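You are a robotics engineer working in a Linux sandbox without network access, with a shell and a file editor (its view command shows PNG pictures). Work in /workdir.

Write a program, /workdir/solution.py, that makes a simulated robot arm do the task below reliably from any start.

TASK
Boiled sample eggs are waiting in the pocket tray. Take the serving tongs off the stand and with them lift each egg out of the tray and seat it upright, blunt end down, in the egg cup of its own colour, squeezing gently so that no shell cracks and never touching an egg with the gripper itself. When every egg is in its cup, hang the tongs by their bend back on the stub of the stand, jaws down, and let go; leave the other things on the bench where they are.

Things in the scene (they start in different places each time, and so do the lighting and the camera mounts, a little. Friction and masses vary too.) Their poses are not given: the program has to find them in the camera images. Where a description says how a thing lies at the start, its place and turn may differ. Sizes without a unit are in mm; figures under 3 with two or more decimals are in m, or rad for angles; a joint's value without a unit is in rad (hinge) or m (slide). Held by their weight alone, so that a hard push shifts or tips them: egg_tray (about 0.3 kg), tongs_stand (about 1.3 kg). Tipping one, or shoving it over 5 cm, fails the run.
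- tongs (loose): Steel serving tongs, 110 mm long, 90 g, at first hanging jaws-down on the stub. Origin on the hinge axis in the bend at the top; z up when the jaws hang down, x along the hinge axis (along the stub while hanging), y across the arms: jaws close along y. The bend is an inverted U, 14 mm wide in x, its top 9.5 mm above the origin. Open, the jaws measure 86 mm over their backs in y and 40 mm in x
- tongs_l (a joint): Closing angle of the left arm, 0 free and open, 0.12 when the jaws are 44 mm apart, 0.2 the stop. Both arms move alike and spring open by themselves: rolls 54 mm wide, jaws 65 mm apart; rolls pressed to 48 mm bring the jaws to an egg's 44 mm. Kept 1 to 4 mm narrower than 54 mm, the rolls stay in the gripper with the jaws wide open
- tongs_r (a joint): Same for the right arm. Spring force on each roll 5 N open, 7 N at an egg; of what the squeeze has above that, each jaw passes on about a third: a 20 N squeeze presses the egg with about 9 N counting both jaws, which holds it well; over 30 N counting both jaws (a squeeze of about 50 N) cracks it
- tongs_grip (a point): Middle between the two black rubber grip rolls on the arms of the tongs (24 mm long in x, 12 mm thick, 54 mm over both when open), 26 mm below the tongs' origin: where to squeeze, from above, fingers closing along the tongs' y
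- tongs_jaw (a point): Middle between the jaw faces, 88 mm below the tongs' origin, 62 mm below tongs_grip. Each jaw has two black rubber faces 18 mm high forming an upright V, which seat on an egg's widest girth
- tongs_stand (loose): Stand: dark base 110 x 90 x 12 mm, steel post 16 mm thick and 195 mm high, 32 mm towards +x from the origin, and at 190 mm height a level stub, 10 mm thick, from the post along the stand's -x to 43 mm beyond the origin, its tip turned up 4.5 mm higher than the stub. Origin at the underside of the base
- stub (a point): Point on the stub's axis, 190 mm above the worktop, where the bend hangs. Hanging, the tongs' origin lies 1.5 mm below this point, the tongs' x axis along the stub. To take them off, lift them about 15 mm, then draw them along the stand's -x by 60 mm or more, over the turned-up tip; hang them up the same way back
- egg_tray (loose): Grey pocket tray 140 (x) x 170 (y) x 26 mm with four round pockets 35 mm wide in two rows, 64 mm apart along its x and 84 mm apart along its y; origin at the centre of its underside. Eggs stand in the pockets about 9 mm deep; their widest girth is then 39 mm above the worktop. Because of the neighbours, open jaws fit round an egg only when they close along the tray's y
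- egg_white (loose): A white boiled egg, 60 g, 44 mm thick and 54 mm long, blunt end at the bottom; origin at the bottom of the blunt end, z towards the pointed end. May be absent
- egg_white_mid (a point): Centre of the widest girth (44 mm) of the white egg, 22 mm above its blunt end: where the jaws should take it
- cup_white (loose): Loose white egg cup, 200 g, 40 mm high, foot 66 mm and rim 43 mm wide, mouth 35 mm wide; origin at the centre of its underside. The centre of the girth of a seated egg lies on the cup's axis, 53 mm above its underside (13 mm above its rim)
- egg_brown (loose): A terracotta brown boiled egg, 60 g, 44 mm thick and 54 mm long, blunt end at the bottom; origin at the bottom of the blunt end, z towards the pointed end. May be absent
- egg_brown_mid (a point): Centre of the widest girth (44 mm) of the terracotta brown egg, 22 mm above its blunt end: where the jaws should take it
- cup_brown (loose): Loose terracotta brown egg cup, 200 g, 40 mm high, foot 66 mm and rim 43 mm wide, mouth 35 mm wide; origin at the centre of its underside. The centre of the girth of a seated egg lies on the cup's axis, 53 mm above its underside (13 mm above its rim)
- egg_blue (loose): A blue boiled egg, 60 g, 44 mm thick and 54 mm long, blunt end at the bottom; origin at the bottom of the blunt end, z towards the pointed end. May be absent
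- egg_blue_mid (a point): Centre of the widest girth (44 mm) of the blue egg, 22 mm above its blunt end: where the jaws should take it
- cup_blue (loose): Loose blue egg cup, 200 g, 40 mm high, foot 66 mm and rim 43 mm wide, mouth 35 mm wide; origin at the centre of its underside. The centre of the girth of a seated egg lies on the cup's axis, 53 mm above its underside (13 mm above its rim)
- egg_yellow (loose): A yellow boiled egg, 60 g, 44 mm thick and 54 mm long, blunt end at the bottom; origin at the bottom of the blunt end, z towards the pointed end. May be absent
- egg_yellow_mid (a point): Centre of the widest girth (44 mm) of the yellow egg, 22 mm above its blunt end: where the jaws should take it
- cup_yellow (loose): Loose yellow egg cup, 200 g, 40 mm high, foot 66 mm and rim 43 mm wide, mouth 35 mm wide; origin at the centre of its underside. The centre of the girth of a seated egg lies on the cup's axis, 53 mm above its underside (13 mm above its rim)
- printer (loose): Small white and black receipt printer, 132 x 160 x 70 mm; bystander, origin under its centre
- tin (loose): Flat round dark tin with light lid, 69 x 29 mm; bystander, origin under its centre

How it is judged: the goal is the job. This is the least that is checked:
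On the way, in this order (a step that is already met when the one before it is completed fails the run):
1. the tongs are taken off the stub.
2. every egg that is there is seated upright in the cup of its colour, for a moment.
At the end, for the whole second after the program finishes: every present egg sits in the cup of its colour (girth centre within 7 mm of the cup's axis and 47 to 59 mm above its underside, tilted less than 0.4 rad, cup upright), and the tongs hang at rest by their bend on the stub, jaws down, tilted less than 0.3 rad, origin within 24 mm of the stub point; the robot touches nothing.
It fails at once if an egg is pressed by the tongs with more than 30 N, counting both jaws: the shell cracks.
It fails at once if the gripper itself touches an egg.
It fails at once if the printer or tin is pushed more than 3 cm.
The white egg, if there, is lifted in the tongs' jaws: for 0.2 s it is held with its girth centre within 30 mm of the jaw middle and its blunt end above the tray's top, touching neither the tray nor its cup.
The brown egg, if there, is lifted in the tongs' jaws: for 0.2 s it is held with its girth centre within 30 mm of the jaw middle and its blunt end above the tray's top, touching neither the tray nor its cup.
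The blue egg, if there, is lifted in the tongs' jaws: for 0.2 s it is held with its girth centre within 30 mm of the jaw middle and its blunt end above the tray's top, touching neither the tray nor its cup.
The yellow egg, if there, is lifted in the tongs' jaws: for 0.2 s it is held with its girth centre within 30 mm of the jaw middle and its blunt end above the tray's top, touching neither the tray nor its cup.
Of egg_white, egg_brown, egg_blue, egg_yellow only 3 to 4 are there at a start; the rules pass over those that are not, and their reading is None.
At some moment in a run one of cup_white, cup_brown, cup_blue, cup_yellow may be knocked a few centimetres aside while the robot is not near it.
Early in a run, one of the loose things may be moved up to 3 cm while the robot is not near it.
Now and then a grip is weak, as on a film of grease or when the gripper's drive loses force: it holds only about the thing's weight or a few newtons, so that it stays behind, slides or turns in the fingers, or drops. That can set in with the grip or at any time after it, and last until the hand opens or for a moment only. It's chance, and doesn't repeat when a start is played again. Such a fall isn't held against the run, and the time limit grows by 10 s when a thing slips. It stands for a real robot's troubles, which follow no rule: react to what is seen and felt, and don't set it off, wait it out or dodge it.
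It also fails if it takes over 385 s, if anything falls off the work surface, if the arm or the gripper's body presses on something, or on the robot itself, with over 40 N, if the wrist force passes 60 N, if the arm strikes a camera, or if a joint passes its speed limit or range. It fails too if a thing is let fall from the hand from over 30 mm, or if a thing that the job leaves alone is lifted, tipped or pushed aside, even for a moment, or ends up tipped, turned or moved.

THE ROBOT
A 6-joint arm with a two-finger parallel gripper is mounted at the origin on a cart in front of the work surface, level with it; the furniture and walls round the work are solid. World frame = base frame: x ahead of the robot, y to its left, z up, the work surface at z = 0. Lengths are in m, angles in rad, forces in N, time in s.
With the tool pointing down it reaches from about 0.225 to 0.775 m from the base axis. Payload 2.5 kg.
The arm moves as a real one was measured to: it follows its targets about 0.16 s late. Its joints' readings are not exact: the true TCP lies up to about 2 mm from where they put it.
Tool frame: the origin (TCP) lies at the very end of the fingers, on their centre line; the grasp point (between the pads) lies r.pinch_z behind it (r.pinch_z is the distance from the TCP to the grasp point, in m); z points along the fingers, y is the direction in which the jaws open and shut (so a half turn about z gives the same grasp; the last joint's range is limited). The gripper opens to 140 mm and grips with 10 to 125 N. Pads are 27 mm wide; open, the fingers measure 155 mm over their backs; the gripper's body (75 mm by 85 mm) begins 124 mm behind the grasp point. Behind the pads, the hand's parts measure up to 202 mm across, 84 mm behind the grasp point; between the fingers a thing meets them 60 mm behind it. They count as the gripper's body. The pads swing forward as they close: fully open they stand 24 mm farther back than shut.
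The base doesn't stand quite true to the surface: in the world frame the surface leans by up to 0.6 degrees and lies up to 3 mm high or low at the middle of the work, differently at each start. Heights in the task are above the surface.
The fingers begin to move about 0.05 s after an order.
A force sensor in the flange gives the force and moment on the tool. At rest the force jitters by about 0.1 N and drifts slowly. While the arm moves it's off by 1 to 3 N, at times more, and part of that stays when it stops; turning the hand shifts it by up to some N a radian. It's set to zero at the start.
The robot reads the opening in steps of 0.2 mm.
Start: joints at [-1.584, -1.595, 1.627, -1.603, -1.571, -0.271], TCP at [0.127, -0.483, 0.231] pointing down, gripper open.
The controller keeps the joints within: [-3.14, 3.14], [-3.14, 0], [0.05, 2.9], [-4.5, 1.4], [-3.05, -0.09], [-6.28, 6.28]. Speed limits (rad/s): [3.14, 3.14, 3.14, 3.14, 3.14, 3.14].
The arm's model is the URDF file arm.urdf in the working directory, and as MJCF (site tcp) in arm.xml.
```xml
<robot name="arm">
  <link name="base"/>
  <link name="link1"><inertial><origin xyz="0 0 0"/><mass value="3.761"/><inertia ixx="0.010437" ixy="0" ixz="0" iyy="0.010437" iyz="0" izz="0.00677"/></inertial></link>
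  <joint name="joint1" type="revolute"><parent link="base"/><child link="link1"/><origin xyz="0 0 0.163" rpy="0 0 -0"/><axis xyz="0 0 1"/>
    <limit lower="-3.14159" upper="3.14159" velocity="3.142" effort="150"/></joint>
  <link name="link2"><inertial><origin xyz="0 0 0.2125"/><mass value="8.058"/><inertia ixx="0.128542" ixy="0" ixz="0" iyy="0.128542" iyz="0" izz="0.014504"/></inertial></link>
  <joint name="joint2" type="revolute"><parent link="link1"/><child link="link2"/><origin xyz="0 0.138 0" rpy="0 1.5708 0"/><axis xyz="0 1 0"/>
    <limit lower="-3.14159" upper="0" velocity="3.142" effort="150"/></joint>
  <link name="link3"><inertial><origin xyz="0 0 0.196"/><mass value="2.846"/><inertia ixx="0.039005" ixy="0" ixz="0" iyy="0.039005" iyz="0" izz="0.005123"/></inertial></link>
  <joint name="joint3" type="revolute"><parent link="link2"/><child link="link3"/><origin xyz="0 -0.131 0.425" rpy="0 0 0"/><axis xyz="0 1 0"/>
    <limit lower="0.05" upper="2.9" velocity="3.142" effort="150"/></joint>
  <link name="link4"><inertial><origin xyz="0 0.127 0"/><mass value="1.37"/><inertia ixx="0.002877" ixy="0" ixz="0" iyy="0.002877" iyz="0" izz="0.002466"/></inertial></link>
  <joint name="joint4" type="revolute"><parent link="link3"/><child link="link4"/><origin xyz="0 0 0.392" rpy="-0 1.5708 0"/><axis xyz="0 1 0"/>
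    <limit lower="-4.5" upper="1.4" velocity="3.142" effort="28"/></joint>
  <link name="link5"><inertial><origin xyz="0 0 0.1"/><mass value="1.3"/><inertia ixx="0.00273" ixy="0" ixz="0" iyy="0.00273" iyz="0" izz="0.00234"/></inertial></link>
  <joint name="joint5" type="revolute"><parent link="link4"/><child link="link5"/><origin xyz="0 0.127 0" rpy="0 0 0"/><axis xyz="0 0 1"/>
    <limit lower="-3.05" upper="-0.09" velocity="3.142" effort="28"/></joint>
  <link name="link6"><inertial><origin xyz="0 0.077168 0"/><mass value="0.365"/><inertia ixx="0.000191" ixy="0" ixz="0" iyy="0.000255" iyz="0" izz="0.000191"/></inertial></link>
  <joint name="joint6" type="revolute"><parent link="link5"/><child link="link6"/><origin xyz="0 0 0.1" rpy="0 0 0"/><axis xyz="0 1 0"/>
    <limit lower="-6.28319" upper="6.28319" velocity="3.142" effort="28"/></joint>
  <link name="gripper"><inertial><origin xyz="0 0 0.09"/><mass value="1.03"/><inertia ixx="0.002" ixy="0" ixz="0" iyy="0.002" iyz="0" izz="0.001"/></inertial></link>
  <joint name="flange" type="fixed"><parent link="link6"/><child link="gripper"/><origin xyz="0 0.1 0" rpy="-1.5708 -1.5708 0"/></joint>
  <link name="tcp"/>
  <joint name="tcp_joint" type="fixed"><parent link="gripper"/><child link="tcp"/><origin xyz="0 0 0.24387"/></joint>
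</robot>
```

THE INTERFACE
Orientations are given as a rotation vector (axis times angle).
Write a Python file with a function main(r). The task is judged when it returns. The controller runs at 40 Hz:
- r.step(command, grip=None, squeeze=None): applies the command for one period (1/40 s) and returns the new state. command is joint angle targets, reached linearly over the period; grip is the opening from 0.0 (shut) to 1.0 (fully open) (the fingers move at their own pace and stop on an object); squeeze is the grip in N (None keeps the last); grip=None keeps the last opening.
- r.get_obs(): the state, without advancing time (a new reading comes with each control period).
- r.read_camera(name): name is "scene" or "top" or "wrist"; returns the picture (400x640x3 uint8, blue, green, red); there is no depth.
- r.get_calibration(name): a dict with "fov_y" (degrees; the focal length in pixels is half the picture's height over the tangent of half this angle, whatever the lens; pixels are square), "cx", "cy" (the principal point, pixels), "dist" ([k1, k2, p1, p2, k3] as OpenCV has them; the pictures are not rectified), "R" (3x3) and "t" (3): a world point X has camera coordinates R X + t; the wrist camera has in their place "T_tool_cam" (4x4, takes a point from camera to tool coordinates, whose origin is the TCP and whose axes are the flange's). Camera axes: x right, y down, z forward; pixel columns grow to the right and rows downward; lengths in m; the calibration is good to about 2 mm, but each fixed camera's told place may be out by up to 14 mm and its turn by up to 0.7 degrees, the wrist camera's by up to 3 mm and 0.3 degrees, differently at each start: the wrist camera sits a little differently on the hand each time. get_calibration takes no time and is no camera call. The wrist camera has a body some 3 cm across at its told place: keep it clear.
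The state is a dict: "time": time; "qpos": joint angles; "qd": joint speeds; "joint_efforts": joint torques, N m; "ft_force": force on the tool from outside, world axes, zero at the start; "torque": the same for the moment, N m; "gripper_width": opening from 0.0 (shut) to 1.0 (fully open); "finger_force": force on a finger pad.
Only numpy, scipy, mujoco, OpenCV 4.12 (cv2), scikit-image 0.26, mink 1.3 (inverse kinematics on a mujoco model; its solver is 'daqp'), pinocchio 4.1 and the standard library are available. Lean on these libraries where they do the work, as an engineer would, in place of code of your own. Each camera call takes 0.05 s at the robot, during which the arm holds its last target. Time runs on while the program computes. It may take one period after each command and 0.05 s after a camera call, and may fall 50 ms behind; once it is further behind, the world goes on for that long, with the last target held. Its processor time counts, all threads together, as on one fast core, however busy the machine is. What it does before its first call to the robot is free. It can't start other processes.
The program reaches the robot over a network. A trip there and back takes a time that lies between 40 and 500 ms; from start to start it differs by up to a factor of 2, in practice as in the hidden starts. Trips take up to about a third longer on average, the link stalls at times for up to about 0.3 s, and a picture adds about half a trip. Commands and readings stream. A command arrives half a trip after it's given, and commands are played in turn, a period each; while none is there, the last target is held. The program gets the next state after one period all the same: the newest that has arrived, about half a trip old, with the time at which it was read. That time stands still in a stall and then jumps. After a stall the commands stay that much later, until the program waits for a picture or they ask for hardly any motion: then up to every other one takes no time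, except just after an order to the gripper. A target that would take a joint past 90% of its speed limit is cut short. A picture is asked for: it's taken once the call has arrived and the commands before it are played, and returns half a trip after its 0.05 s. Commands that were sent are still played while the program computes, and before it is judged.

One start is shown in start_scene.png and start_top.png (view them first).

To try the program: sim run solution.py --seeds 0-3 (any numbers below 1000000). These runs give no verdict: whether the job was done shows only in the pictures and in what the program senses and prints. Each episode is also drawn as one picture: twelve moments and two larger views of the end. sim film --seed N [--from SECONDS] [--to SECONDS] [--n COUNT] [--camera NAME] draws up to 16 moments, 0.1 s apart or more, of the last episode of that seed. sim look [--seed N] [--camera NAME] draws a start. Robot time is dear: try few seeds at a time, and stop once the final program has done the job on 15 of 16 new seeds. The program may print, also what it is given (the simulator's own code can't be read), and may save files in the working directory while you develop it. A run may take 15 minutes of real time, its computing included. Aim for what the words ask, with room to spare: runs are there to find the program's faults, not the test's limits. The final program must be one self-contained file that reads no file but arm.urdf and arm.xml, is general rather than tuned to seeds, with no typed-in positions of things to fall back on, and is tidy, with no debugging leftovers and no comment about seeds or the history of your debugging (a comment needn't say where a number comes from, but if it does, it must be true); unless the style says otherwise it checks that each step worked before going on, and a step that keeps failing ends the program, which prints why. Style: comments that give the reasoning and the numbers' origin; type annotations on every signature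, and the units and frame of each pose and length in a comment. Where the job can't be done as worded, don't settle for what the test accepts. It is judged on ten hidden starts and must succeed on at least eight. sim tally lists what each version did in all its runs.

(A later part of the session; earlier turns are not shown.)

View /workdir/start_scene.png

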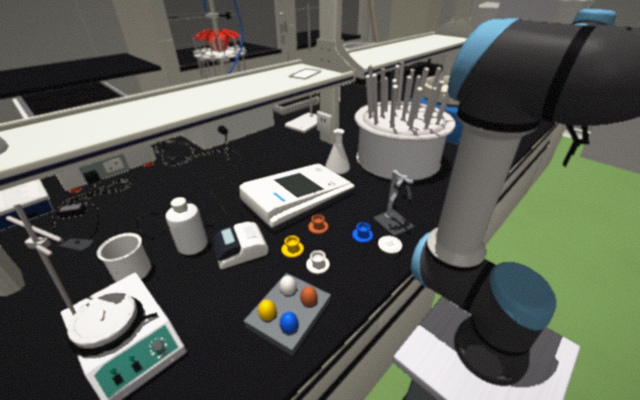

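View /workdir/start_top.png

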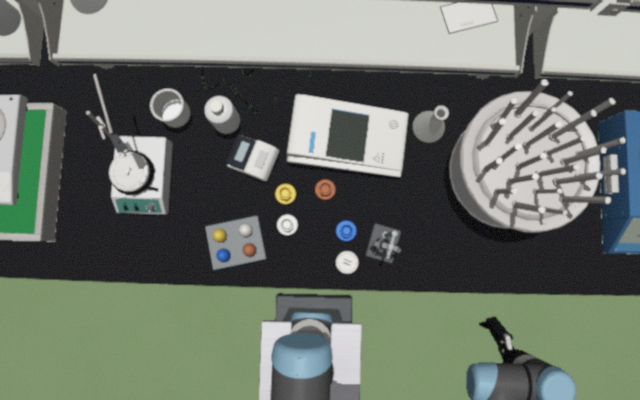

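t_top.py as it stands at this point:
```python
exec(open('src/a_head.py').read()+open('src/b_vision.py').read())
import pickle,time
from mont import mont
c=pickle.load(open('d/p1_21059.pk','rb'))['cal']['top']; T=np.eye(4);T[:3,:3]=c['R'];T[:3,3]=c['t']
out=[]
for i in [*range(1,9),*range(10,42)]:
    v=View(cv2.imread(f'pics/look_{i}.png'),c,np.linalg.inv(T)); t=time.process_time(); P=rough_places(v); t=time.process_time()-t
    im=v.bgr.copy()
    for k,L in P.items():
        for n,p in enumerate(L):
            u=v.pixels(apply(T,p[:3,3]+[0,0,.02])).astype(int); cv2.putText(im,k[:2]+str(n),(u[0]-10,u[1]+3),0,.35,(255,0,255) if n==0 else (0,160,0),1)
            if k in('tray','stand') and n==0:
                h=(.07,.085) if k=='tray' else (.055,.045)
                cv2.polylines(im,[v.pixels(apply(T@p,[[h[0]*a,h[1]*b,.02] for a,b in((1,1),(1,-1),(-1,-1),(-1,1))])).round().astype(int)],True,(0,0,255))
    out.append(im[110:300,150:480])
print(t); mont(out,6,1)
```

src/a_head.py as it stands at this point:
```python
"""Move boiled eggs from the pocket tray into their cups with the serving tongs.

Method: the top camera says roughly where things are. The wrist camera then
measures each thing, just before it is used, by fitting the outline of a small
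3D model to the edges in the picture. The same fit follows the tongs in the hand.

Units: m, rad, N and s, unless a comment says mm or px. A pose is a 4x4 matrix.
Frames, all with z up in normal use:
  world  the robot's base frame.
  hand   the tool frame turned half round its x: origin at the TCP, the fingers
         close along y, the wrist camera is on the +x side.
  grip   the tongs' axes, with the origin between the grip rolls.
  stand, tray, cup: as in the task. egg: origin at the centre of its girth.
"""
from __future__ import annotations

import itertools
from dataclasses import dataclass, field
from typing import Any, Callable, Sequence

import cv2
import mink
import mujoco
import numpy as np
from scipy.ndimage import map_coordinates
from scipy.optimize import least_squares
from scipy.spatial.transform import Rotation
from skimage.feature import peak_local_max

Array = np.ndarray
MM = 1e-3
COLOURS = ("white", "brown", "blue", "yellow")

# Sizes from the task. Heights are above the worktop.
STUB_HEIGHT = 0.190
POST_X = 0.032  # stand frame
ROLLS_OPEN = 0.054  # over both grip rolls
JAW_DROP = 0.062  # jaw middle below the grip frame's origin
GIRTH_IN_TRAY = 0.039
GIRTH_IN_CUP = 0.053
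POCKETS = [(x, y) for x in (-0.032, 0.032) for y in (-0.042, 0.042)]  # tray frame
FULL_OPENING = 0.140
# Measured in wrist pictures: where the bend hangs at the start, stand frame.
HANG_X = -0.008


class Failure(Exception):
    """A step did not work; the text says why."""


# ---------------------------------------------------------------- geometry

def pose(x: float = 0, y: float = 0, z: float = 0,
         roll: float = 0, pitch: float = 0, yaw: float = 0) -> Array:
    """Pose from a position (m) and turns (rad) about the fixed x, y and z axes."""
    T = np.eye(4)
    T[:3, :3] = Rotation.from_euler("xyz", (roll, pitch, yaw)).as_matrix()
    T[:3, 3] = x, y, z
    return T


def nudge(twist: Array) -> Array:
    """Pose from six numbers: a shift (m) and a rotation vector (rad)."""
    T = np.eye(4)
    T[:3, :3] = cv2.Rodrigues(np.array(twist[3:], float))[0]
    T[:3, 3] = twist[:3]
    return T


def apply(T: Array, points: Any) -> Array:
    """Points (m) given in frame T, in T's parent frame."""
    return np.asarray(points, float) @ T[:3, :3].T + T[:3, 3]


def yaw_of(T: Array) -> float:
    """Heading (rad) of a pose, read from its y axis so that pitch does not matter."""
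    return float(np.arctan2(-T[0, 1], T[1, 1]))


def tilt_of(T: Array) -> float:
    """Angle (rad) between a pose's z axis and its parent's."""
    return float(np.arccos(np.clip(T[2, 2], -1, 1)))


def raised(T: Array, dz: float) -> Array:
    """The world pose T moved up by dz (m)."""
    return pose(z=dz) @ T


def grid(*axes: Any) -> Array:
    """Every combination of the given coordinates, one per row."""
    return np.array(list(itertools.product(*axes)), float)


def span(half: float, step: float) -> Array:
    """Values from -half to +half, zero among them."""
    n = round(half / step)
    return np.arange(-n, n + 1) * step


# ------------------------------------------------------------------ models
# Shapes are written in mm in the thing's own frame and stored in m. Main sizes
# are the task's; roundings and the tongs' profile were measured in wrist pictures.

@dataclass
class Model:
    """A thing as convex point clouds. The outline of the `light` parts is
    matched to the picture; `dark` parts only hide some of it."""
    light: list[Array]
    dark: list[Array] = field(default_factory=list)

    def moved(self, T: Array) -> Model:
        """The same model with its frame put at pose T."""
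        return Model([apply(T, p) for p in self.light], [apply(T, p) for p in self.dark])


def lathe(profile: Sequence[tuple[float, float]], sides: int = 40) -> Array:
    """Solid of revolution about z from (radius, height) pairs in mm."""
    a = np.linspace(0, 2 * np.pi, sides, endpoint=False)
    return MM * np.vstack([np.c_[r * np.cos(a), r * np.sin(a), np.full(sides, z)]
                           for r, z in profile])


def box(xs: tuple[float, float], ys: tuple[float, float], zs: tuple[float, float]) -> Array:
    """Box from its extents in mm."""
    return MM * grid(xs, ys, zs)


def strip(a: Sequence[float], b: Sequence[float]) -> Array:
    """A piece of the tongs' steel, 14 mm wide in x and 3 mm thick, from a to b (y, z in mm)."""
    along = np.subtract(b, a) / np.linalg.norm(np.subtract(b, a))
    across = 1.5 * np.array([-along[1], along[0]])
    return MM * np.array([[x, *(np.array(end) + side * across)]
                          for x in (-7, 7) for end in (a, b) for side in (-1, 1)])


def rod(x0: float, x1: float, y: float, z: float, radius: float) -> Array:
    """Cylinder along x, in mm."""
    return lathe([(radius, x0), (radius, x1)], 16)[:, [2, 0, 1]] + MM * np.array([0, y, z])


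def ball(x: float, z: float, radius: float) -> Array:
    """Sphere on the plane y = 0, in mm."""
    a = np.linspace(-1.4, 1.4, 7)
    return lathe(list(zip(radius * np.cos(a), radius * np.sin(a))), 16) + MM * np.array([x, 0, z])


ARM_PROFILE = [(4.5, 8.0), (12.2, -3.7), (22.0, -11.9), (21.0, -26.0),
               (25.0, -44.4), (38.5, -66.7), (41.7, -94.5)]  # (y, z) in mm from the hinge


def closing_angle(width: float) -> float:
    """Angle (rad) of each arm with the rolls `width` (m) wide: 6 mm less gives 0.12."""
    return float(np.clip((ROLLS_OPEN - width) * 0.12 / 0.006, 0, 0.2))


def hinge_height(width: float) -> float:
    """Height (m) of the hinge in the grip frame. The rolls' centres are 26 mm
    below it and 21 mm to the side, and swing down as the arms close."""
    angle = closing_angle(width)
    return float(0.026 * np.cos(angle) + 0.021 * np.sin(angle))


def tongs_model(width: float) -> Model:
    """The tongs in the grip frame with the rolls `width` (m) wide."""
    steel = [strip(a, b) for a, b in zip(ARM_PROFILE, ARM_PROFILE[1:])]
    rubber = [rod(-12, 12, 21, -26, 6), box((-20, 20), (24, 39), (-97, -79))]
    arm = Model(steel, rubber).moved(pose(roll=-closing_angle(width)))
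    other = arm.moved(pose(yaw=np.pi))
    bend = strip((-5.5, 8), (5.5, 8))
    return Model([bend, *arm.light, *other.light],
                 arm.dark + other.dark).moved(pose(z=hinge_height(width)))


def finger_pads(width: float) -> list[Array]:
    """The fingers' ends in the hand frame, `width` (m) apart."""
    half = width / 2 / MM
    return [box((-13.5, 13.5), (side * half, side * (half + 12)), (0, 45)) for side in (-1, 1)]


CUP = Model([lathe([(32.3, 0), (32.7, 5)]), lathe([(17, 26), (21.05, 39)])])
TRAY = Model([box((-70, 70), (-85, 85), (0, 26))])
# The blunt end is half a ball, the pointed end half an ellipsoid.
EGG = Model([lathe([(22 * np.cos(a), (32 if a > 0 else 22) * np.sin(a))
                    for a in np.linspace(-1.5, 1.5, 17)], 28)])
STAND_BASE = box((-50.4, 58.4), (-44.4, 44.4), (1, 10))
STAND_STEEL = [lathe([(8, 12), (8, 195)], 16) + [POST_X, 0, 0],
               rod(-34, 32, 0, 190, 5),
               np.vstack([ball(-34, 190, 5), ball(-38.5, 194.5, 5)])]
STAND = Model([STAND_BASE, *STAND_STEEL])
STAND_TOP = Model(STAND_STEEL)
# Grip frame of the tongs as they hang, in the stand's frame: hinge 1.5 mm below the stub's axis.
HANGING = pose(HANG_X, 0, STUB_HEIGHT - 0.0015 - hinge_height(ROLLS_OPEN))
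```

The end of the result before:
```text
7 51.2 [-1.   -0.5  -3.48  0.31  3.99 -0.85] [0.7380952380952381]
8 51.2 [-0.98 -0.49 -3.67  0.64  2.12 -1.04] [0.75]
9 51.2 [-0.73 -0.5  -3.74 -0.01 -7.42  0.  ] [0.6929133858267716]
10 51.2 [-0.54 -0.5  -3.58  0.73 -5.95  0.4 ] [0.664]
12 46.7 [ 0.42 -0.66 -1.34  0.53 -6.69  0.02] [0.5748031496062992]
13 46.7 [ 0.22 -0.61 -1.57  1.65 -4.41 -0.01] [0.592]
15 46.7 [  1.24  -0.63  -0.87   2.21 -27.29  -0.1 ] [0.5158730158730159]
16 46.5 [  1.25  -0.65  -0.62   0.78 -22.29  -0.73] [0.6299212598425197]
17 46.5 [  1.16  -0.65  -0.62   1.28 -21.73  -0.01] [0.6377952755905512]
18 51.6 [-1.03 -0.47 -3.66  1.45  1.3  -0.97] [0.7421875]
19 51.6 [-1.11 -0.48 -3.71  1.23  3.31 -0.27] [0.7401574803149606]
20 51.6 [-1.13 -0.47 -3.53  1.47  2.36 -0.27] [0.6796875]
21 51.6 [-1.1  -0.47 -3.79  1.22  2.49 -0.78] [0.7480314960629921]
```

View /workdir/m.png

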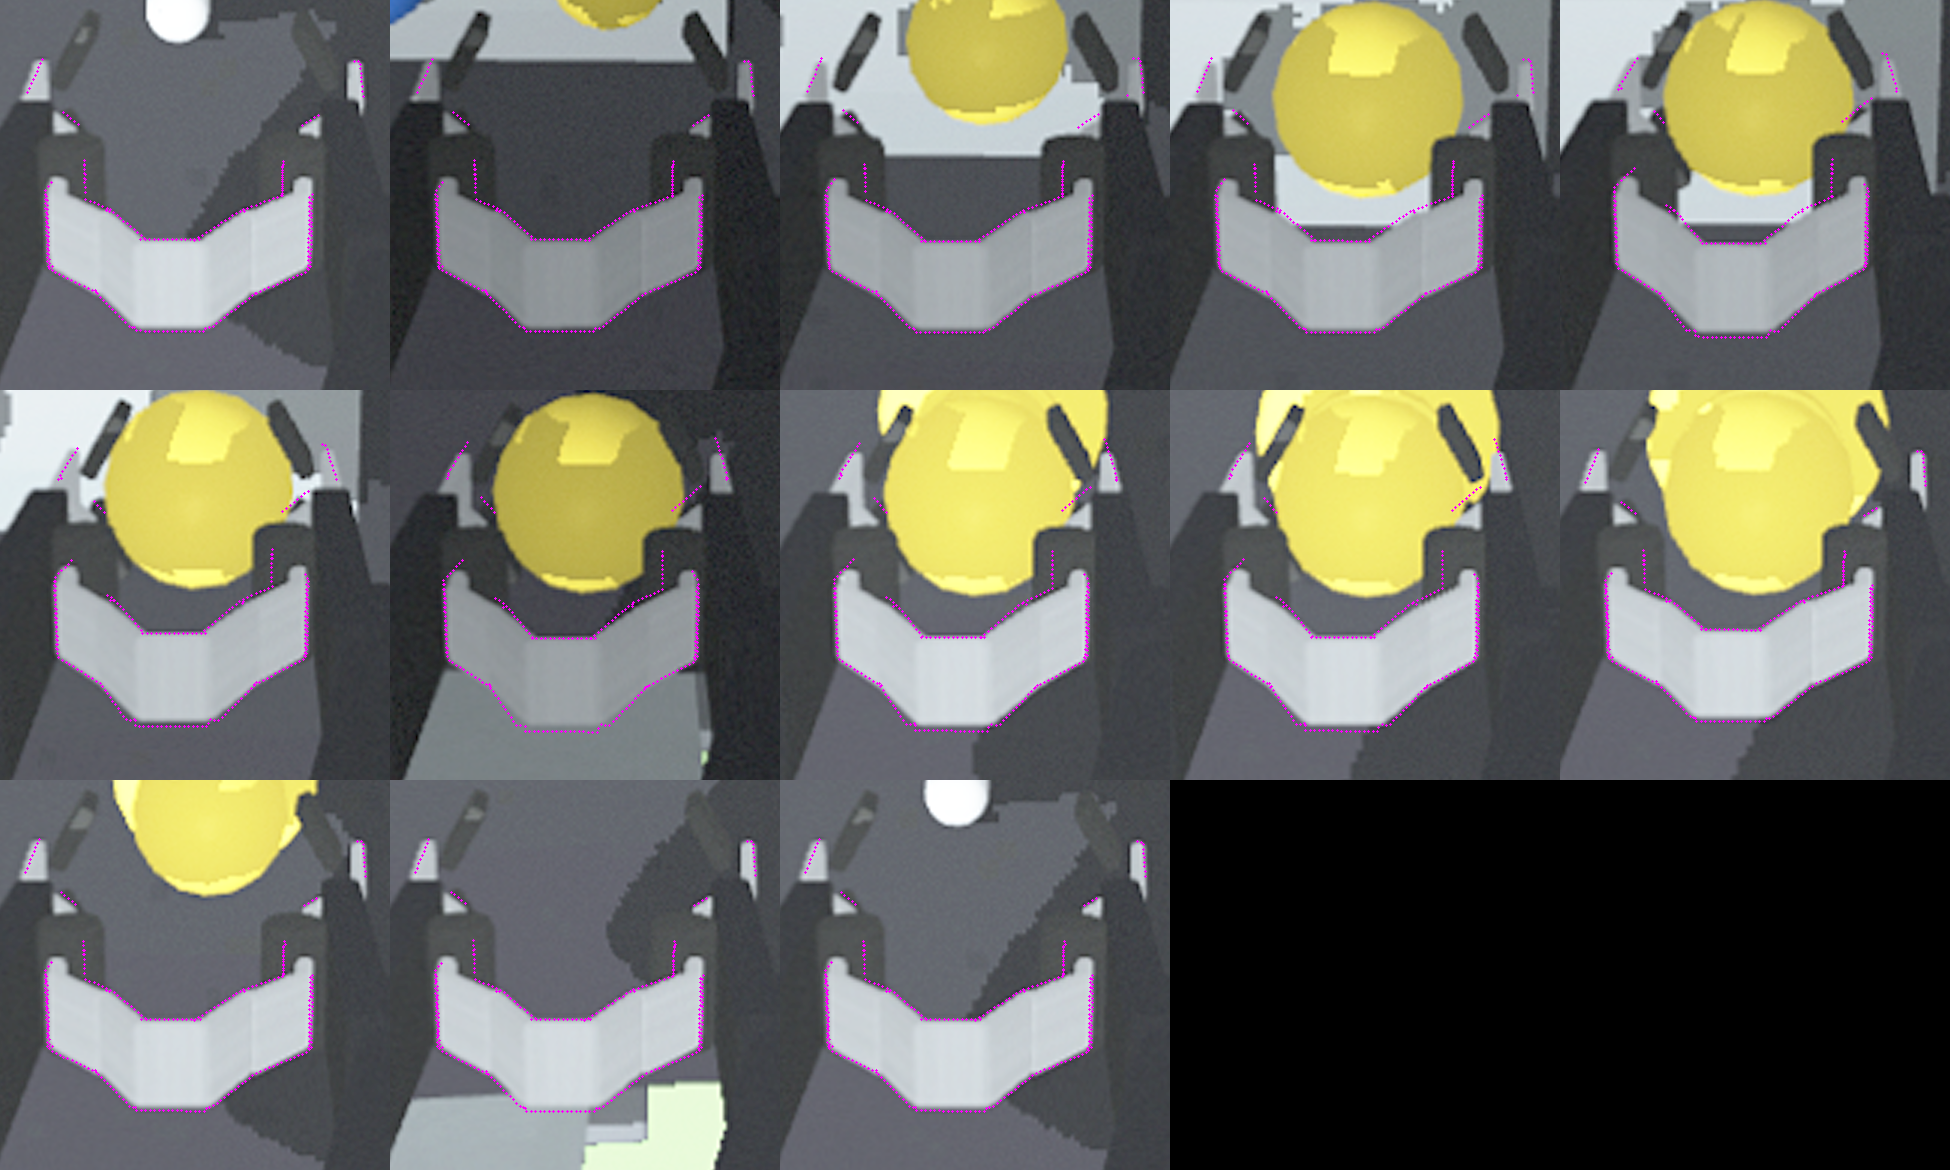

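```bash
cd /workdir; python - <<'E'
s=open('src/a_head.py').read()
s=s.replace('''ARM_PROFILE = [(4.5, 8.0), (12.2, -3.7), (22.0, -11.9), (21.0, -26.0),
               (25.0, -44.4), (38.5, -66.7), (41.7, -94.5)]  # (y, z) in mm from the hinge''',
'''# Centre line of an arm above and below its roll: (y, z) in mm from the hinge.
ARM_PROFILE = [[(4.5, 8.0), (12.2, -3.7), (22.0, -11.9), (21.4, -20.5)],
               [(22.2, -31.5), (25.0, -44.4), (38.5, -66.7), (41.7, -94.5)]]''')
s=s.replace("for a, b in zip(ARM_PROFILE, ARM_PROFILE[1:])]","for line in ARM_PROFILE for a, b in zip(line, line[1:])]")
s=s.replace('''    """Angle (rad) of each arm with the rolls `width` (m) wide: 6 mm less gives 0.12."""
    return float(np.clip((ROLLS_OPEN - width) * 0.12 / 0.006, 0, 0.2))''','''    """Angle (rad) of each arm with the rolls `width` (m) wide: 6 mm less gives 0.12.
    On an egg the arms stop there and only the rubber yields."""
    return float(np.clip((ROLLS_OPEN - width) * 0.12 / 0.006, 0, 0.125))''')
open('src/a_head.py','w').write(s)
E
cat > src/c_arm.py <<'E'

# --------------------------------------------------------------------- arm

PERIOD = 1 / 40
TOOL_TO_HAND = pose(roll=np.pi)


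class Slip(Failure):
    """The hand no longer holds what it held, or not where it held it."""


class Arm:
    """Straight-line moves of the hand, with the grip and the wrist force watched."""

    def __init__(self, robot: Any) -> None:
        model = mujoco.MjModel.from_xml_path("arm.xml")
        self.configuration = mink.Configuration(model)
        self.task = mink.FrameTask("tcp", "site", position_cost=1.0, orientation_cost=1.0)
        self.robot = robot
        self.state = robot.get_obs()
        self.command = np.array(self.state["qpos"])  # rad, the last joint targets
        self.target = self.forward(self.command)  # world pose of the hand at those targets
        self.opening = FULL_OPENING  # m, as last ordered
        self.holding = False  # whether the fingers should feel the tongs
        self.slack_since: float | None = None  # s, since when they have not

    def forward(self, joints: Array) -> Array:
        """World pose of the hand at the given joint angles."""
        self.configuration.update(joints)
        return self.configuration.get_transform_frame_to_world("tcp", "site").as_matrix() @ TOOL_TO_HAND

    def inverse(self, hand: Array, start: Array) -> Array:
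        """Joint angles near `start` that give the hand this world pose."""
        self.configuration.update(start)
        self.task.set_target(mink.SE3.from_matrix(hand @ TOOL_TO_HAND))
        for _ in range(20):
            velocity = mink.solve_ik(self.configuration, [self.task], 1.0, "daqp", damping=1e-8)
            self.configuration.integrate_inplace(velocity, 1.0)
            if np.linalg.norm(self.task.compute_error(self.configuration)) < 2e-5:
                return self.configuration.q.copy()
        raise Failure(f"the hand cannot reach {hand[:3, 3].round(3)}")

    @property
    def hand(self) -> Array:
        """World pose of the hand by the last joint readings."""
        return self.forward(np.array(self.state["qpos"]))

    @property
    def width(self) -> float:
        """Measured opening (m)."""
        return self.state["gripper_width"] * FULL_OPENING

    def step(self) -> None:
        """One control period. Raises Slip once the tongs' spring has not been felt for 0.3 s."""
        self.state = self.robot.step(self.command, grip=self.opening / FULL_OPENING, squeeze=SQUEEZE)
        if not self.holding or self.state["finger_force"] > 0.2:
            self.slack_since = None
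        elif self.slack_since is None:
            self.slack_since = self.state["time"]
        elif self.state["time"] - self.slack_since > 0.3:
            self.holding = False
            raise Slip("the tongs left the fingers")

    def wait(self, seconds: float) -> None:
        """Hold the targets."""
        for _ in range(round(seconds / PERIOD)):
            self.step()

    def settle(self) -> None:
        """Wait until the readings, which come late, show the arm at its targets."""
        for _ in range(round(3 / PERIOD)):
            self.step()
            if np.abs(self.state["qpos"] - self.command).max() < 3e-4:
                return

    def force(self) -> Array:
        """Force on the tool (N, world), averaged over 0.2 s at rest."""
        self.settle()
        readings = []
        for _ in range(8):
            self.step()
            readings.append(self.state["ft_force"])
        return np.mean(readings, axis=0)

    def go(self, hand: Array) -> None:
        """Order a world pose of the hand, close to the last one, for one period."""
        self.command, self.target = self.inverse(hand, self.command), hand
        self.step()

    def move(self, hand: Array, speed: float = 0.3, limit: float | None = None) -> bool:
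        """Move in a straight line to a world pose at up to `speed` (m/s). With `limit`,
        stop and return False if the force on the tool changes by that much (N)."""
        rest = self.force() if limit else None
        start = self.target
        shift = hand[:3, 3] - start[:3, 3]
        turn = Rotation.from_matrix(hand[:3, :3] @ start[:3, :3].T).as_rotvec()
        distance = np.linalg.norm(shift)
        # A minimum-jerk move peaks at 1.875 times its mean speed and accelerates by up to
        # 5.8 d/T^2, held to 1.5 m/s^2. Turning peaks at 1.7 rad/s, about half the joints' limit.
        seconds = max(1.875 * distance / speed, np.sqrt(5.8 * distance / 1.5),
                      1.875 * np.linalg.norm(turn) / 1.7, 0.25)
        for u in np.linspace(0, 1, round(seconds / PERIOD) + 1)[1:]:
            share = u ** 3 * (10 - 15 * u + 6 * u * u)
            between = nudge(np.r_[start[:3, 3] + share * shift, share * turn])
            between[:3, :3] = between[:3, :3] @ start[:3, :3]
            self.go(between)
            if limit and np.linalg.norm(self.state["ft_force"] - rest) > limit:
                self.move(self.hand, 0.05)
                return False
        return not limit or np.linalg.norm(self.force() - rest) < limit

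    def lower_until_touch(self, depth: float) -> bool:
        """Sink by up to `depth` (m) and end where the load was first felt. At 4 mm/s
        the delays let the arm go only some 2 mm too far before it comes back."""
        rest, start = self.force()[2], self.target
        sunk = [*np.arange(0, depth, 0.004 * PERIOD), *[depth] * round(0.8 / PERIOD)]
        felt = []
        for dz in sunk:
            self.go(raised(start, -dz))
            # 1.2 N is well above the sensor's jitter and well below what makes an egg slide in the jaws.
            felt = [*felt, self.hand[2, 3]] if self.state["ft_force"][2] - rest > 1.2 else []
            if len(felt) == 3:
                self.move(raised(start, felt[0] - start[2, 3]), 0.02)
                return True
        return False

    def set_opening(self, opening: float, speed: float = 0.25) -> None:
        """Move the fingers to `opening` (m) at `speed` (m/s) and wait until they have stopped."""
        for self.opening in np.linspace(self.opening, opening,
                                        2 + round(abs(opening - self.opening) / speed / PERIOD))[1:]:
            self.step()
        # The order's effect shows after the longest round trip, 0.5 s, and a stall of 0.3 s at worst.
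        for _ in range(round(1.0 / PERIOD)):
            self.step()
            if abs(self.width - opening) < 0.0005 or self.state["finger_force"] > 0.9 * SQUEEZE:
                break
        self.wait(0.1)

E
cat > src/d_job.py <<'E'

# --------------------------------------------------------------------- job

SQUEEZE = 20.0  # N: about 9 N on the egg, against the 30 N that cracks it
OPEN_JAWS = 0.052  # m between the fingers: 2 mm into the tongs' spring, jaws 58 mm apart
SHUT_JAWS = 0.0445  # m: past an egg (the fingers stall near 46.6 mm), short of the tongs' stop
FREE_FINGERS = 0.080  # m: 13 mm clear of each roll
GRIP_HIGH = 0.0025  # m above the girth: the jaws then pass 6 mm over the tray's top
CARRY_HEIGHT = 0.130  # m, of the jaws: a carried egg passes 20 mm over the eggs in their cups
OVER_STAND = 0.290  # m, of the TCP: a carried egg passes 25 mm over the stand
UNHOOK_LIFT = 0.014  # m: clears the stub's turned-up tip by some 8 mm
UNHOOK_DRAW = 0.075  # m
FINGER_ROW = 215  # px: in the wrist picture the fingers begin below this row
JAW_ROW = 180  # px: and the held tongs and egg below this one
TRIES = 3
MODELS = {"tray": TRAY, "stand": STAND, **dict.fromkeys(COLOURS, CUP)}


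class Job:
    """What is known about the scene, and the steps of the task."""

    def __init__(self, robot: Any) -> None:
        self.robot = robot
        self.arm = Arm(robot)
        self.wrist = robot.get_calibration("wrist")
        self.eye = TOOL_TO_HAND @ np.array(self.wrist["T_tool_cam"])  # camera in the hand frame
        self.bench = np.eye(4)  # world pose of the worktop
        self.places: dict[str, Array] = {}  # world poses of the tray, the stand and the cups
        # Grip frame in the hand frame. At this opening the pads stand about 2 mm back.
        self.ideal_grip = pose(z=robot.pinch_z + 0.002)
        self.grip = self.ideal_grip

    def say(self, text: str) -> None:
        """Print a line of progress."""
        print(f"{self.arm.state['time']:6.1f} s  {text}")

    # ---- looking

    def look(self) -> View:
        """A wrist picture with the arm at rest."""
        self.arm.settle()
        picture = self.robot.read_camera("wrist")
        self.arm.step()
        return View(picture, self.wrist, self.arm.hand)

    def look_from_top(self) -> View:
        """A picture from the top camera."""
        calibration = self.robot.get_calibration("top")
        to_camera = np.eye(4)
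        to_camera[:3, :3], to_camera[:3, 3] = calibration["R"], calibration["t"]
        return View(self.robot.read_camera("top"), calibration, np.linalg.inv(to_camera))

    def to_camera(self, view: View) -> Array:
        """The transform from the world to the wrist camera when it took this picture."""
        return np.linalg.inv(view.mount @ self.eye)

    @property
    def last_row(self) -> float:
        """Last row (px) of the wrist picture that nothing in the hand can hide."""
        return JAW_ROW if self.arm.holding else FINGER_ROW

    def on_bench(self, T: Array) -> Array:
        """World pose of a thing standing on the worktop with T's x, y and heading."""
        x, y, _ = apply(np.linalg.inv(self.bench), T[:3, 3])
        return self.bench @ pose(x, y, yaw=yaw_of(T))

    def viewpoint(self, point: Array, height: float, yaw: float) -> Array:
        """World pose of the hand, TCP at `height` (m), that puts the camera straight above a world point."""
        return pose(point[0], point[1], height, yaw=yaw) @ pose(-self.eye[0, 3], -self.eye[1, 3])

    def spot(self, name: str, view: View, guess: Array, radius: float,
             yaws: Sequence[float] = (0.0,)) -> Array | None:
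        """World pose of the tray, the stand or a cup within `radius` (m) of a guess, if this picture shows it."""
        model, guess, to_camera = MODELS[name], self.on_bench(guess), self.to_camera(view)
        shifts = grid(span(radius, 0.004), span(radius, 0.004), [0]) @ self.bench[:3, :3].T
        best, best_support = None, 0.6
        for T in scan(view, model, view.mount @ self.eye, [guess @ pose(yaw=a) for a in yaws],
                      shifts, self.last_row):
            seen = Sighting(view, model, lambda x: to_camera @ T @ pose(*x[:3], yaw=x[3]), self.last_row)
            x, (share,) = fit([seen], [0.01, 0.01, 0.0005, 0.1])
            found = T @ pose(*x[:3], yaw=x[3])
            if share > best_support and (name not in COLOURS or colour_share(
                    view, (to_camera @ found)[:3, 3], 0.025, name) > 0.6):
                best, best_support = found, share
            if best_support > 0.85:
                break
        return best

    def locate(self, name: str, yaw: float = 0.0) -> View:
        """Measure the tray or a cup afresh from above: it may have been knocked aside."""
        radius, yaws = (0.04, span(0.3, 0.05)) if name == "tray" else (0.08, (0.0,))
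        for height in (self.carry_height, OVER_STAND, OVER_STAND + 0.05):
            self.travel(self.viewpoint(self.places[name][:3, 3], height, yaw))
            view = self.look()
            found = self.spot(name, view, self.places[name], radius, yaws)
            if found is not None:
                moved = np.linalg.norm(found[:2, 3] - self.places[name][:2, 3])
                self.places[name] = found
                if moved < 0.015:
                    return view
                self.say(f"{name} has moved {moved / MM:.0f} mm")
        raise Failure(f"cannot find the {name}" + " cup" * (name in COLOURS))

    def survey(self) -> list[View]:
        """Find everything, then calibrate the wrist camera and the worktop on it."""
        rough = rough_places(self.look_from_top())
        for name, guesses in rough.items():
            if not guesses:
                raise Failure(f"the top camera shows no {name}" + " cup" * (name in COLOURS))
        self.arm.opening = FREE_FINGERS
        self.arm.move(raised(self.arm.target, OVER_STAND + 0.03 - self.arm.target[2, 3]))
        # The stand's plate looks alike at each quarter turn from the top camera, the tray at each half turn.
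        turns = {"stand": [a + b for a in np.arange(4) * np.pi / 2 for b in span(0.21, 0.07)],
                 "tray": span(0.2, 0.05)}
        views: list[View] = []
        for name in ("stand", *sorted(COLOURS, key=lambda c: rough[c][0][1, 3]), "tray"):
            # A cup often shows in the picture just taken; otherwise go and look.
            for guess, fresh in itertools.product(rough[name], (False, True)):
                if fresh:
                    self.arm.move(self.viewpoint(guess[:3, 3], OVER_STAND, 0.0), 0.45)
                    views.append(self.look())
                elif name not in COLOURS or not self.well_in_view(views[-1], guess):
                    continue
                found = self.spot(name, views[-1], guess, 0.056, turns.get(name, (0.0,)))
                if found is not None:
                    self.places[name] = found
                    break
            else:
                raise Failure(f"cannot find the {name}" + " cup" * (name in COLOURS))
        # A half turn of the hand reverses the camera's mounting error, and two
        # heights tell its shift from its turn.
        tray = self.places["tray"][:3, 3]
        cups = np.mean([self.places[c][:3, 3] for c in COLOURS], axis=0)
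        for point, height, yaw in ((tray, 0.2, 0), (tray, 0.2, -np.pi / 2), (tray, 0.2, -np.pi),
                                   (cups, OVER_STAND + 0.04, -np.pi), (cups, OVER_STAND, -np.pi / 2)):
            self.arm.move(self.viewpoint(point, height, yaw), 0.45)
            views.append(self.look())
        self.calibrate(views)
        return views

    def well_in_view(self, view: View, T: Array) -> bool:
        """Whether a world pose lies well inside the unhidden part of a wrist picture."""
        column, row = view.pixels((self.to_camera(view) @ T)[:3, 3])
        return 70 < column < 570 and 40 < row < self.last_row - 40

    def calibrate(self, views: Sequence[View]) -> None:
        """Fit the camera's mount, the worktop and the things' places to all pictures at once."""
        names, middle = list(self.places), pose(*np.mean([T[:2, 3] for T in self.places.values()], axis=0))
        # Each sighting is first fitted alone: those of a thing moved meanwhile then drop out.
        pairs = [(view, name) for view in views for name in names if self.well_in_view(view, self.places[name])]
        flat = {name: np.linalg.inv(middle) @ self.on_bench(T) for name, T in self.places.items()}

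        def bench(x: Array) -> Array:
            """World pose of the worktop's middle."""
            return middle @ nudge(np.r_[0, 0, x[6:9], 0])

        def place(x: Array, name: str) -> Array:
            """World pose of a thing."""
            dx, dy, turn = x[9 + 3 * names.index(name):][:3]
            return bench(x) @ flat[name] @ nudge(np.array([dx, dy, 0, 0, 0, turn]))

        sightings = [Sighting(view, MODELS[name], lambda x, view=view, name=name:
                              np.linalg.inv(view.mount @ self.eye @ nudge(x[:6])) @ place(x, name), FINGER_ROW)
                     for view, name in pairs]
        # Spreads from the task's bounds: camera 3 mm and 0.3 degrees, worktop 3 mm and 0.6 degrees.
        spread = [0.002, 0.002, 0.001, 0.004, 0.004, 0.004, 0.002, 0.005, 0.005] + [0.01, 0.01, 0.03] * len(names)
        x, supports = fit(sightings, spread, (12, 8, 4, 2))
        self.say(f"DBG calib {(x[:9] * 1000).round(1)} {np.round(supports, 2)}")
        if np.median(supports) < 0.6:
            raise Failure("the wrist pictures do not agree with each other")
        self.places = {name: place(x, name) for name in names}
        self.eye, self.bench = self.eye @ nudge(x[:6]), bench(x)

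    def find_eggs(self, views: Sequence[View]) -> dict[str, int]:
        """The pocket of each egg, from the survey's pictures."""
        tray = self.places["tray"]
        views = [view for view in views if self.well_in_view(view, tray)]
        girths = [[apply(self.to_camera(view) @ tray, (x, y, GIRTH_IN_TRAY + 0.01)) for view in views]
                  for x, y in POCKETS]
        eggs = {}
        for colour in COLOURS[1:]:
            shares = [np.median([colour_share(view, point, 0.012, colour) for view, point in zip(views, points)])
                      for points in girths]
            if max(shares) > 0.5:
                eggs[colour] = int(np.argmax(shares))
        # The white egg is told from an empty pocket by being brighter than the tray's lit top.
        lit = [np.percentile(patch(view, apply(self.to_camera(view) @ tray, (0, 0, 0.026)), 0.065).max(axis=2), 70)
               for view in views]
        brightness = {i: np.max([np.median(patch(view, point, 0.012).max(axis=2)) / level
                                 for view, point, level in zip(views, girths[i], lit)])
                      for i in range(len(POCKETS)) if i not in eggs.values()}
        self.say(f"DBG white {brightness}")
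        brightest = max(brightness, key=brightness.get)
        if len(eggs) < 3 or brightness[brightest] > 1.12:
            eggs["white"] = brightest
        if len(eggs) < 3:
            raise Failure(f"only these eggs are to be seen: {', '.join(eggs)}")
        return eggs

    def locate_stand(self) -> list[View]:
        """Measure the stand from either side, where the stub shows against the black bench."""
        for _ in range(TRIES):
            stand, views = self.places["stand"], []
            for side in (0.07, -0.07):
                height = OVER_STAND if self.arm.holding else OVER_STAND - 0.04
                self.travel(self.viewpoint(apply(stand, (0, side, 0)), height, yaw_of(stand)))
                views.append(self.look())
            stand = self.spot("stand", views[-1], stand, 0.04, span(0.28, 0.07))
            if stand is None:
                continue
            hanging = [] if self.arm.holding else tongs_model(ROLLS_OPEN).moved(HANGING).light
            x, supports = fit([Sighting(view, model, lambda x, view=view: self.to_camera(view) @ stand @ nudge(x),
                                        self.last_row)
                               for view in views for model in (Model(STAND.light, hanging),)],
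                              [0.005, 0.005, 0.002, 0.005, 0.005, 0.05])
            self.places["stand"] = stand @ nudge(x)
            self.say(f"DBG stand {(x * 1000).round(1)} {np.round(supports, 2)}")
            if min(supports) > 0.55:
                return views
        raise Failure("cannot find the stand")

    def hanging_tongs(self, views: Sequence[View]) -> Array | None:
        """World pose of the tongs' grip frame, if these pictures show them on the stub."""
        stand, tongs = self.places["stand"], tongs_model(ROLLS_OPEN)
        along = grid(span(0.024, 0.002), [0], [0]) @ stand[:3, :3].T
        best, best_support = None, 0.45
        for view in views:
            T = scan(view, tongs, view.mount @ self.eye, [stand @ HANGING], along, FINGER_ROW, 2)[0]
            model = Model(tongs.light, tongs.dark + STAND_TOP.moved(np.linalg.inv(T) @ stand).light)
            x, supports = fit([Sighting(v, model, lambda x, v=v: self.to_camera(v) @ T @ nudge(x), FINGER_ROW)
                               for v in views], [0.004, 0.002, 0.001, 0.03, 0.03, 0.1], (4, 3, 2))
            if np.mean(supports) > best_support:
                best, best_support = T @ nudge(x), np.mean(supports)
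        if best is not None:
            self.say(f"DBG hanging {(np.linalg.inv(stand @ HANGING) @ best)[:3, 3].round(4)} {(x * 1000).round(1)} {best_support:.2f}")
        return best

    def measure_grip(self, view: View) -> Array:
        """The tongs' grip frame in the hand frame. The flat pads leave them free
        only to slide in x and z and to turn about y."""
        width, to_camera = self.arm.width, np.linalg.inv(self.eye)
        tongs = tongs_model(width)

        def refine(T: Array) -> tuple[float, Array]:
            """Support and pose of a fit that starts at T."""
            pads = [apply(np.linalg.inv(T), pad) for pad in finger_pads(width)]
            seen = Sighting(view, Model(tongs.light, tongs.dark + pads), lambda x: to_camera @ T @ nudge(x))
            x, (share,) = fit([seen], [0.004, 0.001, 0.004, 0.005, 0.04, 0.005], (4, 3, 2))
            return share, T @ nudge(x)

        results = [refine(self.grip)]
        if results[0][0] < 0.6:
            shifts = grid(span(0.014, 0.002), [self.grip[1, 3]], np.arange(-0.024, 0.013, 0.003))
            for pitches in (span(0.1, 0.05), np.arange(0.2, 0.9, 0.1), -np.arange(0.2, 0.9, 0.1)):
                turns = [self.ideal_grip @ pose(pitch=a) for a in pitches]
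                results.append(refine(scan(view, tongs, self.eye, turns, shifts, 395)[0]))
        share, grip = max(results, key=lambda result: result[0])
        self.say(f"DBG grip w={width / MM:.1f} {(grip[:3, 3] * 1000).round(1)} pitch {np.arctan2(grip[0, 2], grip[2, 2]):.3f} {share:.2f} n={len(results)}")
        if share < 0.35:
            raise Slip("the tongs are not to be seen in the hand")
        return grip

    # ---- moving about

    @property
    def jaws(self) -> Array:
        """The jaws' middle, with the tongs' axes, in the hand frame."""
        return self.grip @ pose(z=-JAW_DROP)

    @property
    def carry_height(self) -> float:
        """Height (m) of the TCP at which the jaws are at CARRY_HEIGHT."""
        return CARRY_HEIGHT - self.jaws[2, 3]

    def stand_clearance(self, hand: Array) -> float:
        """Level distance (m) from the post and stub to the hand at a world pose. The hand
        is taken as 76 by 180 mm: its body's depth and its knuckles at the tongs' opening."""
        steel = apply(np.linalg.inv(hand) @ self.places["stand"], grid(span(0.04, 0.01), [0], [STUB_HEIGHT]))
        return float(np.linalg.norm(np.maximum(np.abs(steel[:, :2]) - (0.038, 0.09), 0), axis=1).min() - 0.008)

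    def travel(self, hand: Array) -> None:
        """Go to a world pose above the things on the bench: low, so that a dropped
        egg does not fall far, but over the top if the stand is near the way."""
        start = self.arm.target
        way = [pose(*(start[:3, 3] + u * (hand[:3, 3] - start[:3, 3])),
                    yaw=yaw_of(start) + u * yaw_of(np.linalg.inv(start) @ hand)) for u in np.linspace(0, 1, 25)]
        floor = OVER_STAND if min(map(self.stand_clearance, way)) < 0.02 else self.carry_height
        if not self.arm.holding:
            floor = min(floor, OVER_STAND - 0.04)
        if start[2, 3] < floor - 0.005:
            self.arm.move(raised(start, floor - start[2, 3]))
        self.arm.move(raised(hand, max(floor - hand[2, 3], 0)))
        if hand[2, 3] < floor - 0.001 and self.stand_clearance(hand) > 0.01:
            self.arm.move(hand)

    # ---- the steps

    def take_tongs(self) -> None:
        """Grip the hanging tongs by their rolls and draw them off the stub."""
        hanging = self.hanging_tongs(self.locate_stand())
        if hanging is None:
            raise Failure("the tongs are not on the stub")
        stand = self.places["stand"]
        hand = pose(*hanging[:3, 3], yaw=yaw_of(stand)) @ np.linalg.inv(self.ideal_grip)
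        self.arm.set_opening(FREE_FINGERS)
        self.arm.move(raised(hand, 0.075))
        if not self.arm.move(hand, 0.1, limit=10):
            raise Failure("the fingers met something on the way down to the tongs")
        self.arm.set_opening(ROLLS_OPEN + 0.004)
        self.arm.set_opening(OPEN_JAWS, 0.02)
        if self.arm.state["finger_force"] < 3:
            raise Slip("the fingers do not feel the tongs' spring")
        self.arm.holding, self.grip = True, self.ideal_grip
        self.arm.move(raised(hand, UNHOOK_LIFT), 0.05)
        self.grip = self.measure_grip(self.look())
        if not self.arm.move(raised(hand, UNHOOK_LIFT) @ pose(-UNHOOK_DRAW), 0.08, limit=6):
            raise Failure("the tongs caught on the stub")
        self.grip = self.measure_grip(self.look())
        self.say("tongs taken")

    def hang_tongs(self) -> None:
        """Thread the tongs on the stub, lower them on to it and let go."""
        views = self.locate_stand()
        self.grip = self.measure_grip(views[-1])
        hand = self.places["stand"] @ HANGING @ pose(z=hinge_height(ROLLS_OPEN) - hinge_height(OPEN_JAWS)) @ np.linalg.inv(self.grip)
        before = raised(hand, UNHOOK_LIFT) @ pose(-UNHOOK_DRAW)
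        self.arm.move(raised(before, OVER_STAND - before[2, 3]))
        self.arm.move(before, 0.2)
        if not self.arm.move(raised(hand, UNHOOK_LIFT), 0.08, limit=6):
            raise Failure("the tongs caught on the stub")
        self.arm.move(raised(hand, 0.004), 0.05)
        touched = self.arm.lower_until_touch(0.009)
        self.say(f"DBG hang touch {touched} {(self.arm.target[2, 3] - hand[2, 3]) / MM:.1f}")
        self.arm.holding = False
        self.arm.set_opening(ROLLS_OPEN + 0.004, 0.02)
        self.arm.set_opening(FREE_FINGERS)
        self.arm.move(raised(self.arm.target, 0.1), 0.15)
        if self.hanging_tongs(self.locate_stand()) is None:
            raise Failure("the tongs are not on the stub")
        self.say("tongs hung up")

    def pick_egg(self, colour: str, pocket: int) -> None:
        """Close the jaws on an egg in the tray and lift it."""
        yaw = yaw_of(self.places["tray"])
        self.grip = self.measure_grip(self.locate("tray", yaw))
        tray = self.places["tray"]
        hand = tray @ pose(*POCKETS[pocket], GIRTH_IN_TRAY + GRIP_HIGH) @ np.linalg.inv(self.jaws)
        self.travel(raised(hand, self.carry_height - hand[2, 3]))
        self.arm.move(raised(hand, 0.045))
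        if not self.arm.move(hand, 0.07, limit=5):
            raise Failure("the jaws met something on the way down to the egg")
        self.arm.set_opening(SHUT_JAWS, 0.012)
        self.say(f"DBG closed {self.arm.width / MM:.1f} {self.arm.state['finger_force']:.1f}")
        self.arm.move(raised(hand, 0.02), 0.06)
        self.measure_grip(self.look())

    def cup_yaw(self, view: View, cup: Array) -> float:
        """The heading (rad) at a cup that keeps the hand off the stand and the jaws over bare bench."""
        ring = grid((-0.018, 0, 0.018), (-0.052, -0.043, 0.043, 0.052), [0.03])
        bench_level = np.percentile(view.level[:JAW_ROW], 40)
        costs = {}
        for yaw in span(np.pi / 2, np.pi / 12):
            hand = pose(*cup[:3, 3], yaw=yaw)
            crowded = np.mean(view.sample(view.pixels(apply(self.to_camera(view) @ hand, ring))) > bench_level + 0.7)
            costs[yaw] = 200 * max(0.025 - self.stand_clearance(hand), 0) + 2 * crowded + 0.2 * abs(yaw)
        return min(costs, key=costs.get)

    def seat_egg(self, colour: str) -> None:
        """Lower the held egg into its cup until the cup bears it, and open the jaws."""
        view = self.locate(colour)
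        self.measure_grip(view)
        cup = self.places[colour]
        yaw = self.cup_yaw(view, cup)
        hand = self.on_bench(pose(*cup[:3, 3], yaw=yaw)) @ pose(z=GIRTH_IN_CUP + GRIP_HIGH) @ np.linalg.inv(self.jaws)
        self.travel(raised(hand, 0.06))
        self.arm.move(raised(hand, 0.035))
        self.measure_grip(self.look())
        self.arm.move(raised(hand, 0.004), 0.06)
        touched = self.arm.lower_until_touch(0.009)
        self.say(f"DBG seat yaw {yaw:.2f} touch {touched} {(self.arm.target[2, 3] - hand[2, 3]) / MM:.1f}")
        self.arm.settle()
        self.arm.set_opening(OPEN_JAWS, 0.012)
        self.arm.move(raised(hand, 0.05), 0.1)
        self.look()

    def run(self) -> None:
        """The whole task."""
        eggs = self.find_eggs(self.survey())
        self.say(f"eggs: {eggs}")
        self.take_tongs()
        for colour, pocket in eggs.items():
            self.pick_egg(colour, pocket)
            self.seat_egg(colour)
        self.hang_tongs()


def main(r: Any) -> None:
    """Do the task, or print why it could not be done."""
    job = Job(r)
    try:
        job.run()
    except Failure as failure:
        job.say(f"stopped: {failure}")
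E
cat > mk.sh <<'E'
cd /workdir
cat src/a_head.py src/b_vision.py src/c_arm.py src/d_job.py > full.py
grep -v 'DBG' full.py > solution.py
cat full.py rec.py > dev.py
E
cat > rec.py <<'E'

_main=main
def main(r):
    import pickle,traceback,time
    class R:
        pinch_z=r.pinch_z; log=[]; shots=[]
        def get_obs(s): return r.get_obs()
        def get_calibration(s,n): return r.get_calibration(n)
        def step(s,q,grip=None,squeeze=None):
            o=r.step(q,grip=grip,squeeze=squeeze); s.log.append(np.r_[o['time'],o['qpos'],q,o['ft_force'],o['gripper_width']*140,o['finger_force'],grip*140]); return o
        def read_camera(s,n):
            im=r.read_camera(n); s.shots.append(dict(n=n,im=im,i=len(s.log))); return im
    rr=R(); rr.log=[]; rr.shots=[]
    jobs=[]; init=Job.__init__
    def i2(self,x): init(self,x); jobs.append(self)
    Job.__init__=i2
    try: _main(rr)
    except Exception: print(traceback.format_exc()); raise
    finally:
        Job.__init__=init
        cal={n:r.get_calibration(n) for n in ('scene','top','wrist')}; key=f"{int(cal['top']['cx']*1000)%100000}_{int(time.time())%100000}"
        j=jobs[0]; pickle.dump(dict(cal=cal,shots=rr.shots,log=np.array(rr.log),eye=j.eye,bench=j.bench,places=j.places),open(f'd/r_{key}.pk','wb')); print('saved',key)
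E
sh mk.sh; time sim run dev.py --seeds 1
```

```text
seed 1: ran (136.08 s, 1.82 s of it while the program computed)
  peaks (forces smoothed over 0.04 s; joint_speed as a share of its limit): {'wrist_N': 5.62, 'joint_speed': 0.67}
  printed:
      22.1 s  DBG calib [ 0.6 -1.6 -0.1  1.2  2.9 -7.1  0.1 -3.1  5.1] [0.89 1.   1.   1.   0.98 1.   0.92 1.   0.96 1.   1.   1.   1.   0.97
     1.   1.   0.98 1.   1.   1.  ]
      22.1 s  DBG white {0: np.float64(1.7131782945736433), 2: np.float64(1.013793103448276)}
      22.1 s  eggs: {'blue': 1, 'yellow': 3, 'white': 0}
      28.1 s  DBG stand [-0.   0.5 -0.9  2.3 -1.4  2.1] [0.98 0.98]
      28.1 s  DBG hanging [-0.      0.0001  0.0003] [-0.   0.1  0.3 -0.4  5.2  3.3] 0.75
      35.0 s  DBG grip w=52.2 [-0.1  0.4 20.3] pitch 0.009 0.63 n=1
      38.1 s  DBG grip w=52.2 [ 0.5 -0.1 22.8] pitch 0.013 0.58 n=4
      38.1 s  tongs taken
      45.0 s  DBG grip w=52.2 [ 0.2  0.  22. ] pitch 0.009 0.64 n=1
      49.7 s  DBG closed 46.7 20.0
      51.4 s  DBG grip w=46.7 [-0.5  0.4 19. ] pitch -0.003 0.68 n=1
      54.7 s  blue has moved 70 mm
      56.7 s  DBG grip w=46.7 [-0.9  0.4 20. ] pitch 0.002 0.53 n=4
      59.6 s  DBG grip w=46.7 [-0.8  0.4 18.9] pitch 0.004 0.78 n=1
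      62.8 s  DBG seat yaw 0.00 touch True 1.1
      69.1 s  DBG grip w=52.0 [ 0.2  0.  22. ] pitch 0.007 0.64 n=1
      74.2 s  DBG closed 46.7 20.0
      76.0 s  DBG grip w=46.7 [-1.1  0.3 20.1] pitch 0.002 0.48 n=4
      80.8 s  DBG grip w=46.7 [-0.8  0.4 19.7] pitch 0.007 0.63 n=1
      83.5 s  DBG grip w=46.7 [-0.8  0.5 18.8] pitch 0.001 0.76 n=1
      87.0 s  DBG seat yaw -0.79 touch True 0.5
      94.9 s  DBG grip w=52.0 [ 0.3  0.  21.9] pitch 0.004 0.63 n=1
      99.7 s  DBG closed 46.7 20.0
     101.3 s  DBG grip w=46.7 [-0.6  0.4 19. ] pitch 0.001 0.67 n=1
     104.4 s  DBG grip w=46.7 [-0.6  0.4 19.3] pitch 0.009 0.65 n=1
     106.8 s  DBG grip w=46.7 [-0.8  0.4 18.8] pitch 0.003 0.74 n=1
     110.3 s  DBG seat yaw 0.00 touch True 0.5
     119.9 s  DBG stand [-0.1  0.5 -0.8  2.6 -0.9  1.4] [0.99 1.  ]
     119.9 s  DBG grip w=52.0 [-0.   0.1 21.8] pitch -0.013 0.46 n=4
     127.7 s  DBG hang touch True 1.2
     134.5 s  DBG stand [-0.   0.5 -0.8  2.6 -1.4  1.9] [0.98 0.98]
     134.5 s  DBG hanging [ 0.0004 -0.0002  0.0002] [ 0.4 -0.2  0.2 -0.5  5.9 15.8] 0.72
     134.5 s  tongs hung up
    saved 21059_20565
seed 1 drawn, picture: /workdir/pics/film_4_1.png
1 run

real	2m49.368s
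user	0m0.022s
sys	0m0.005s
```

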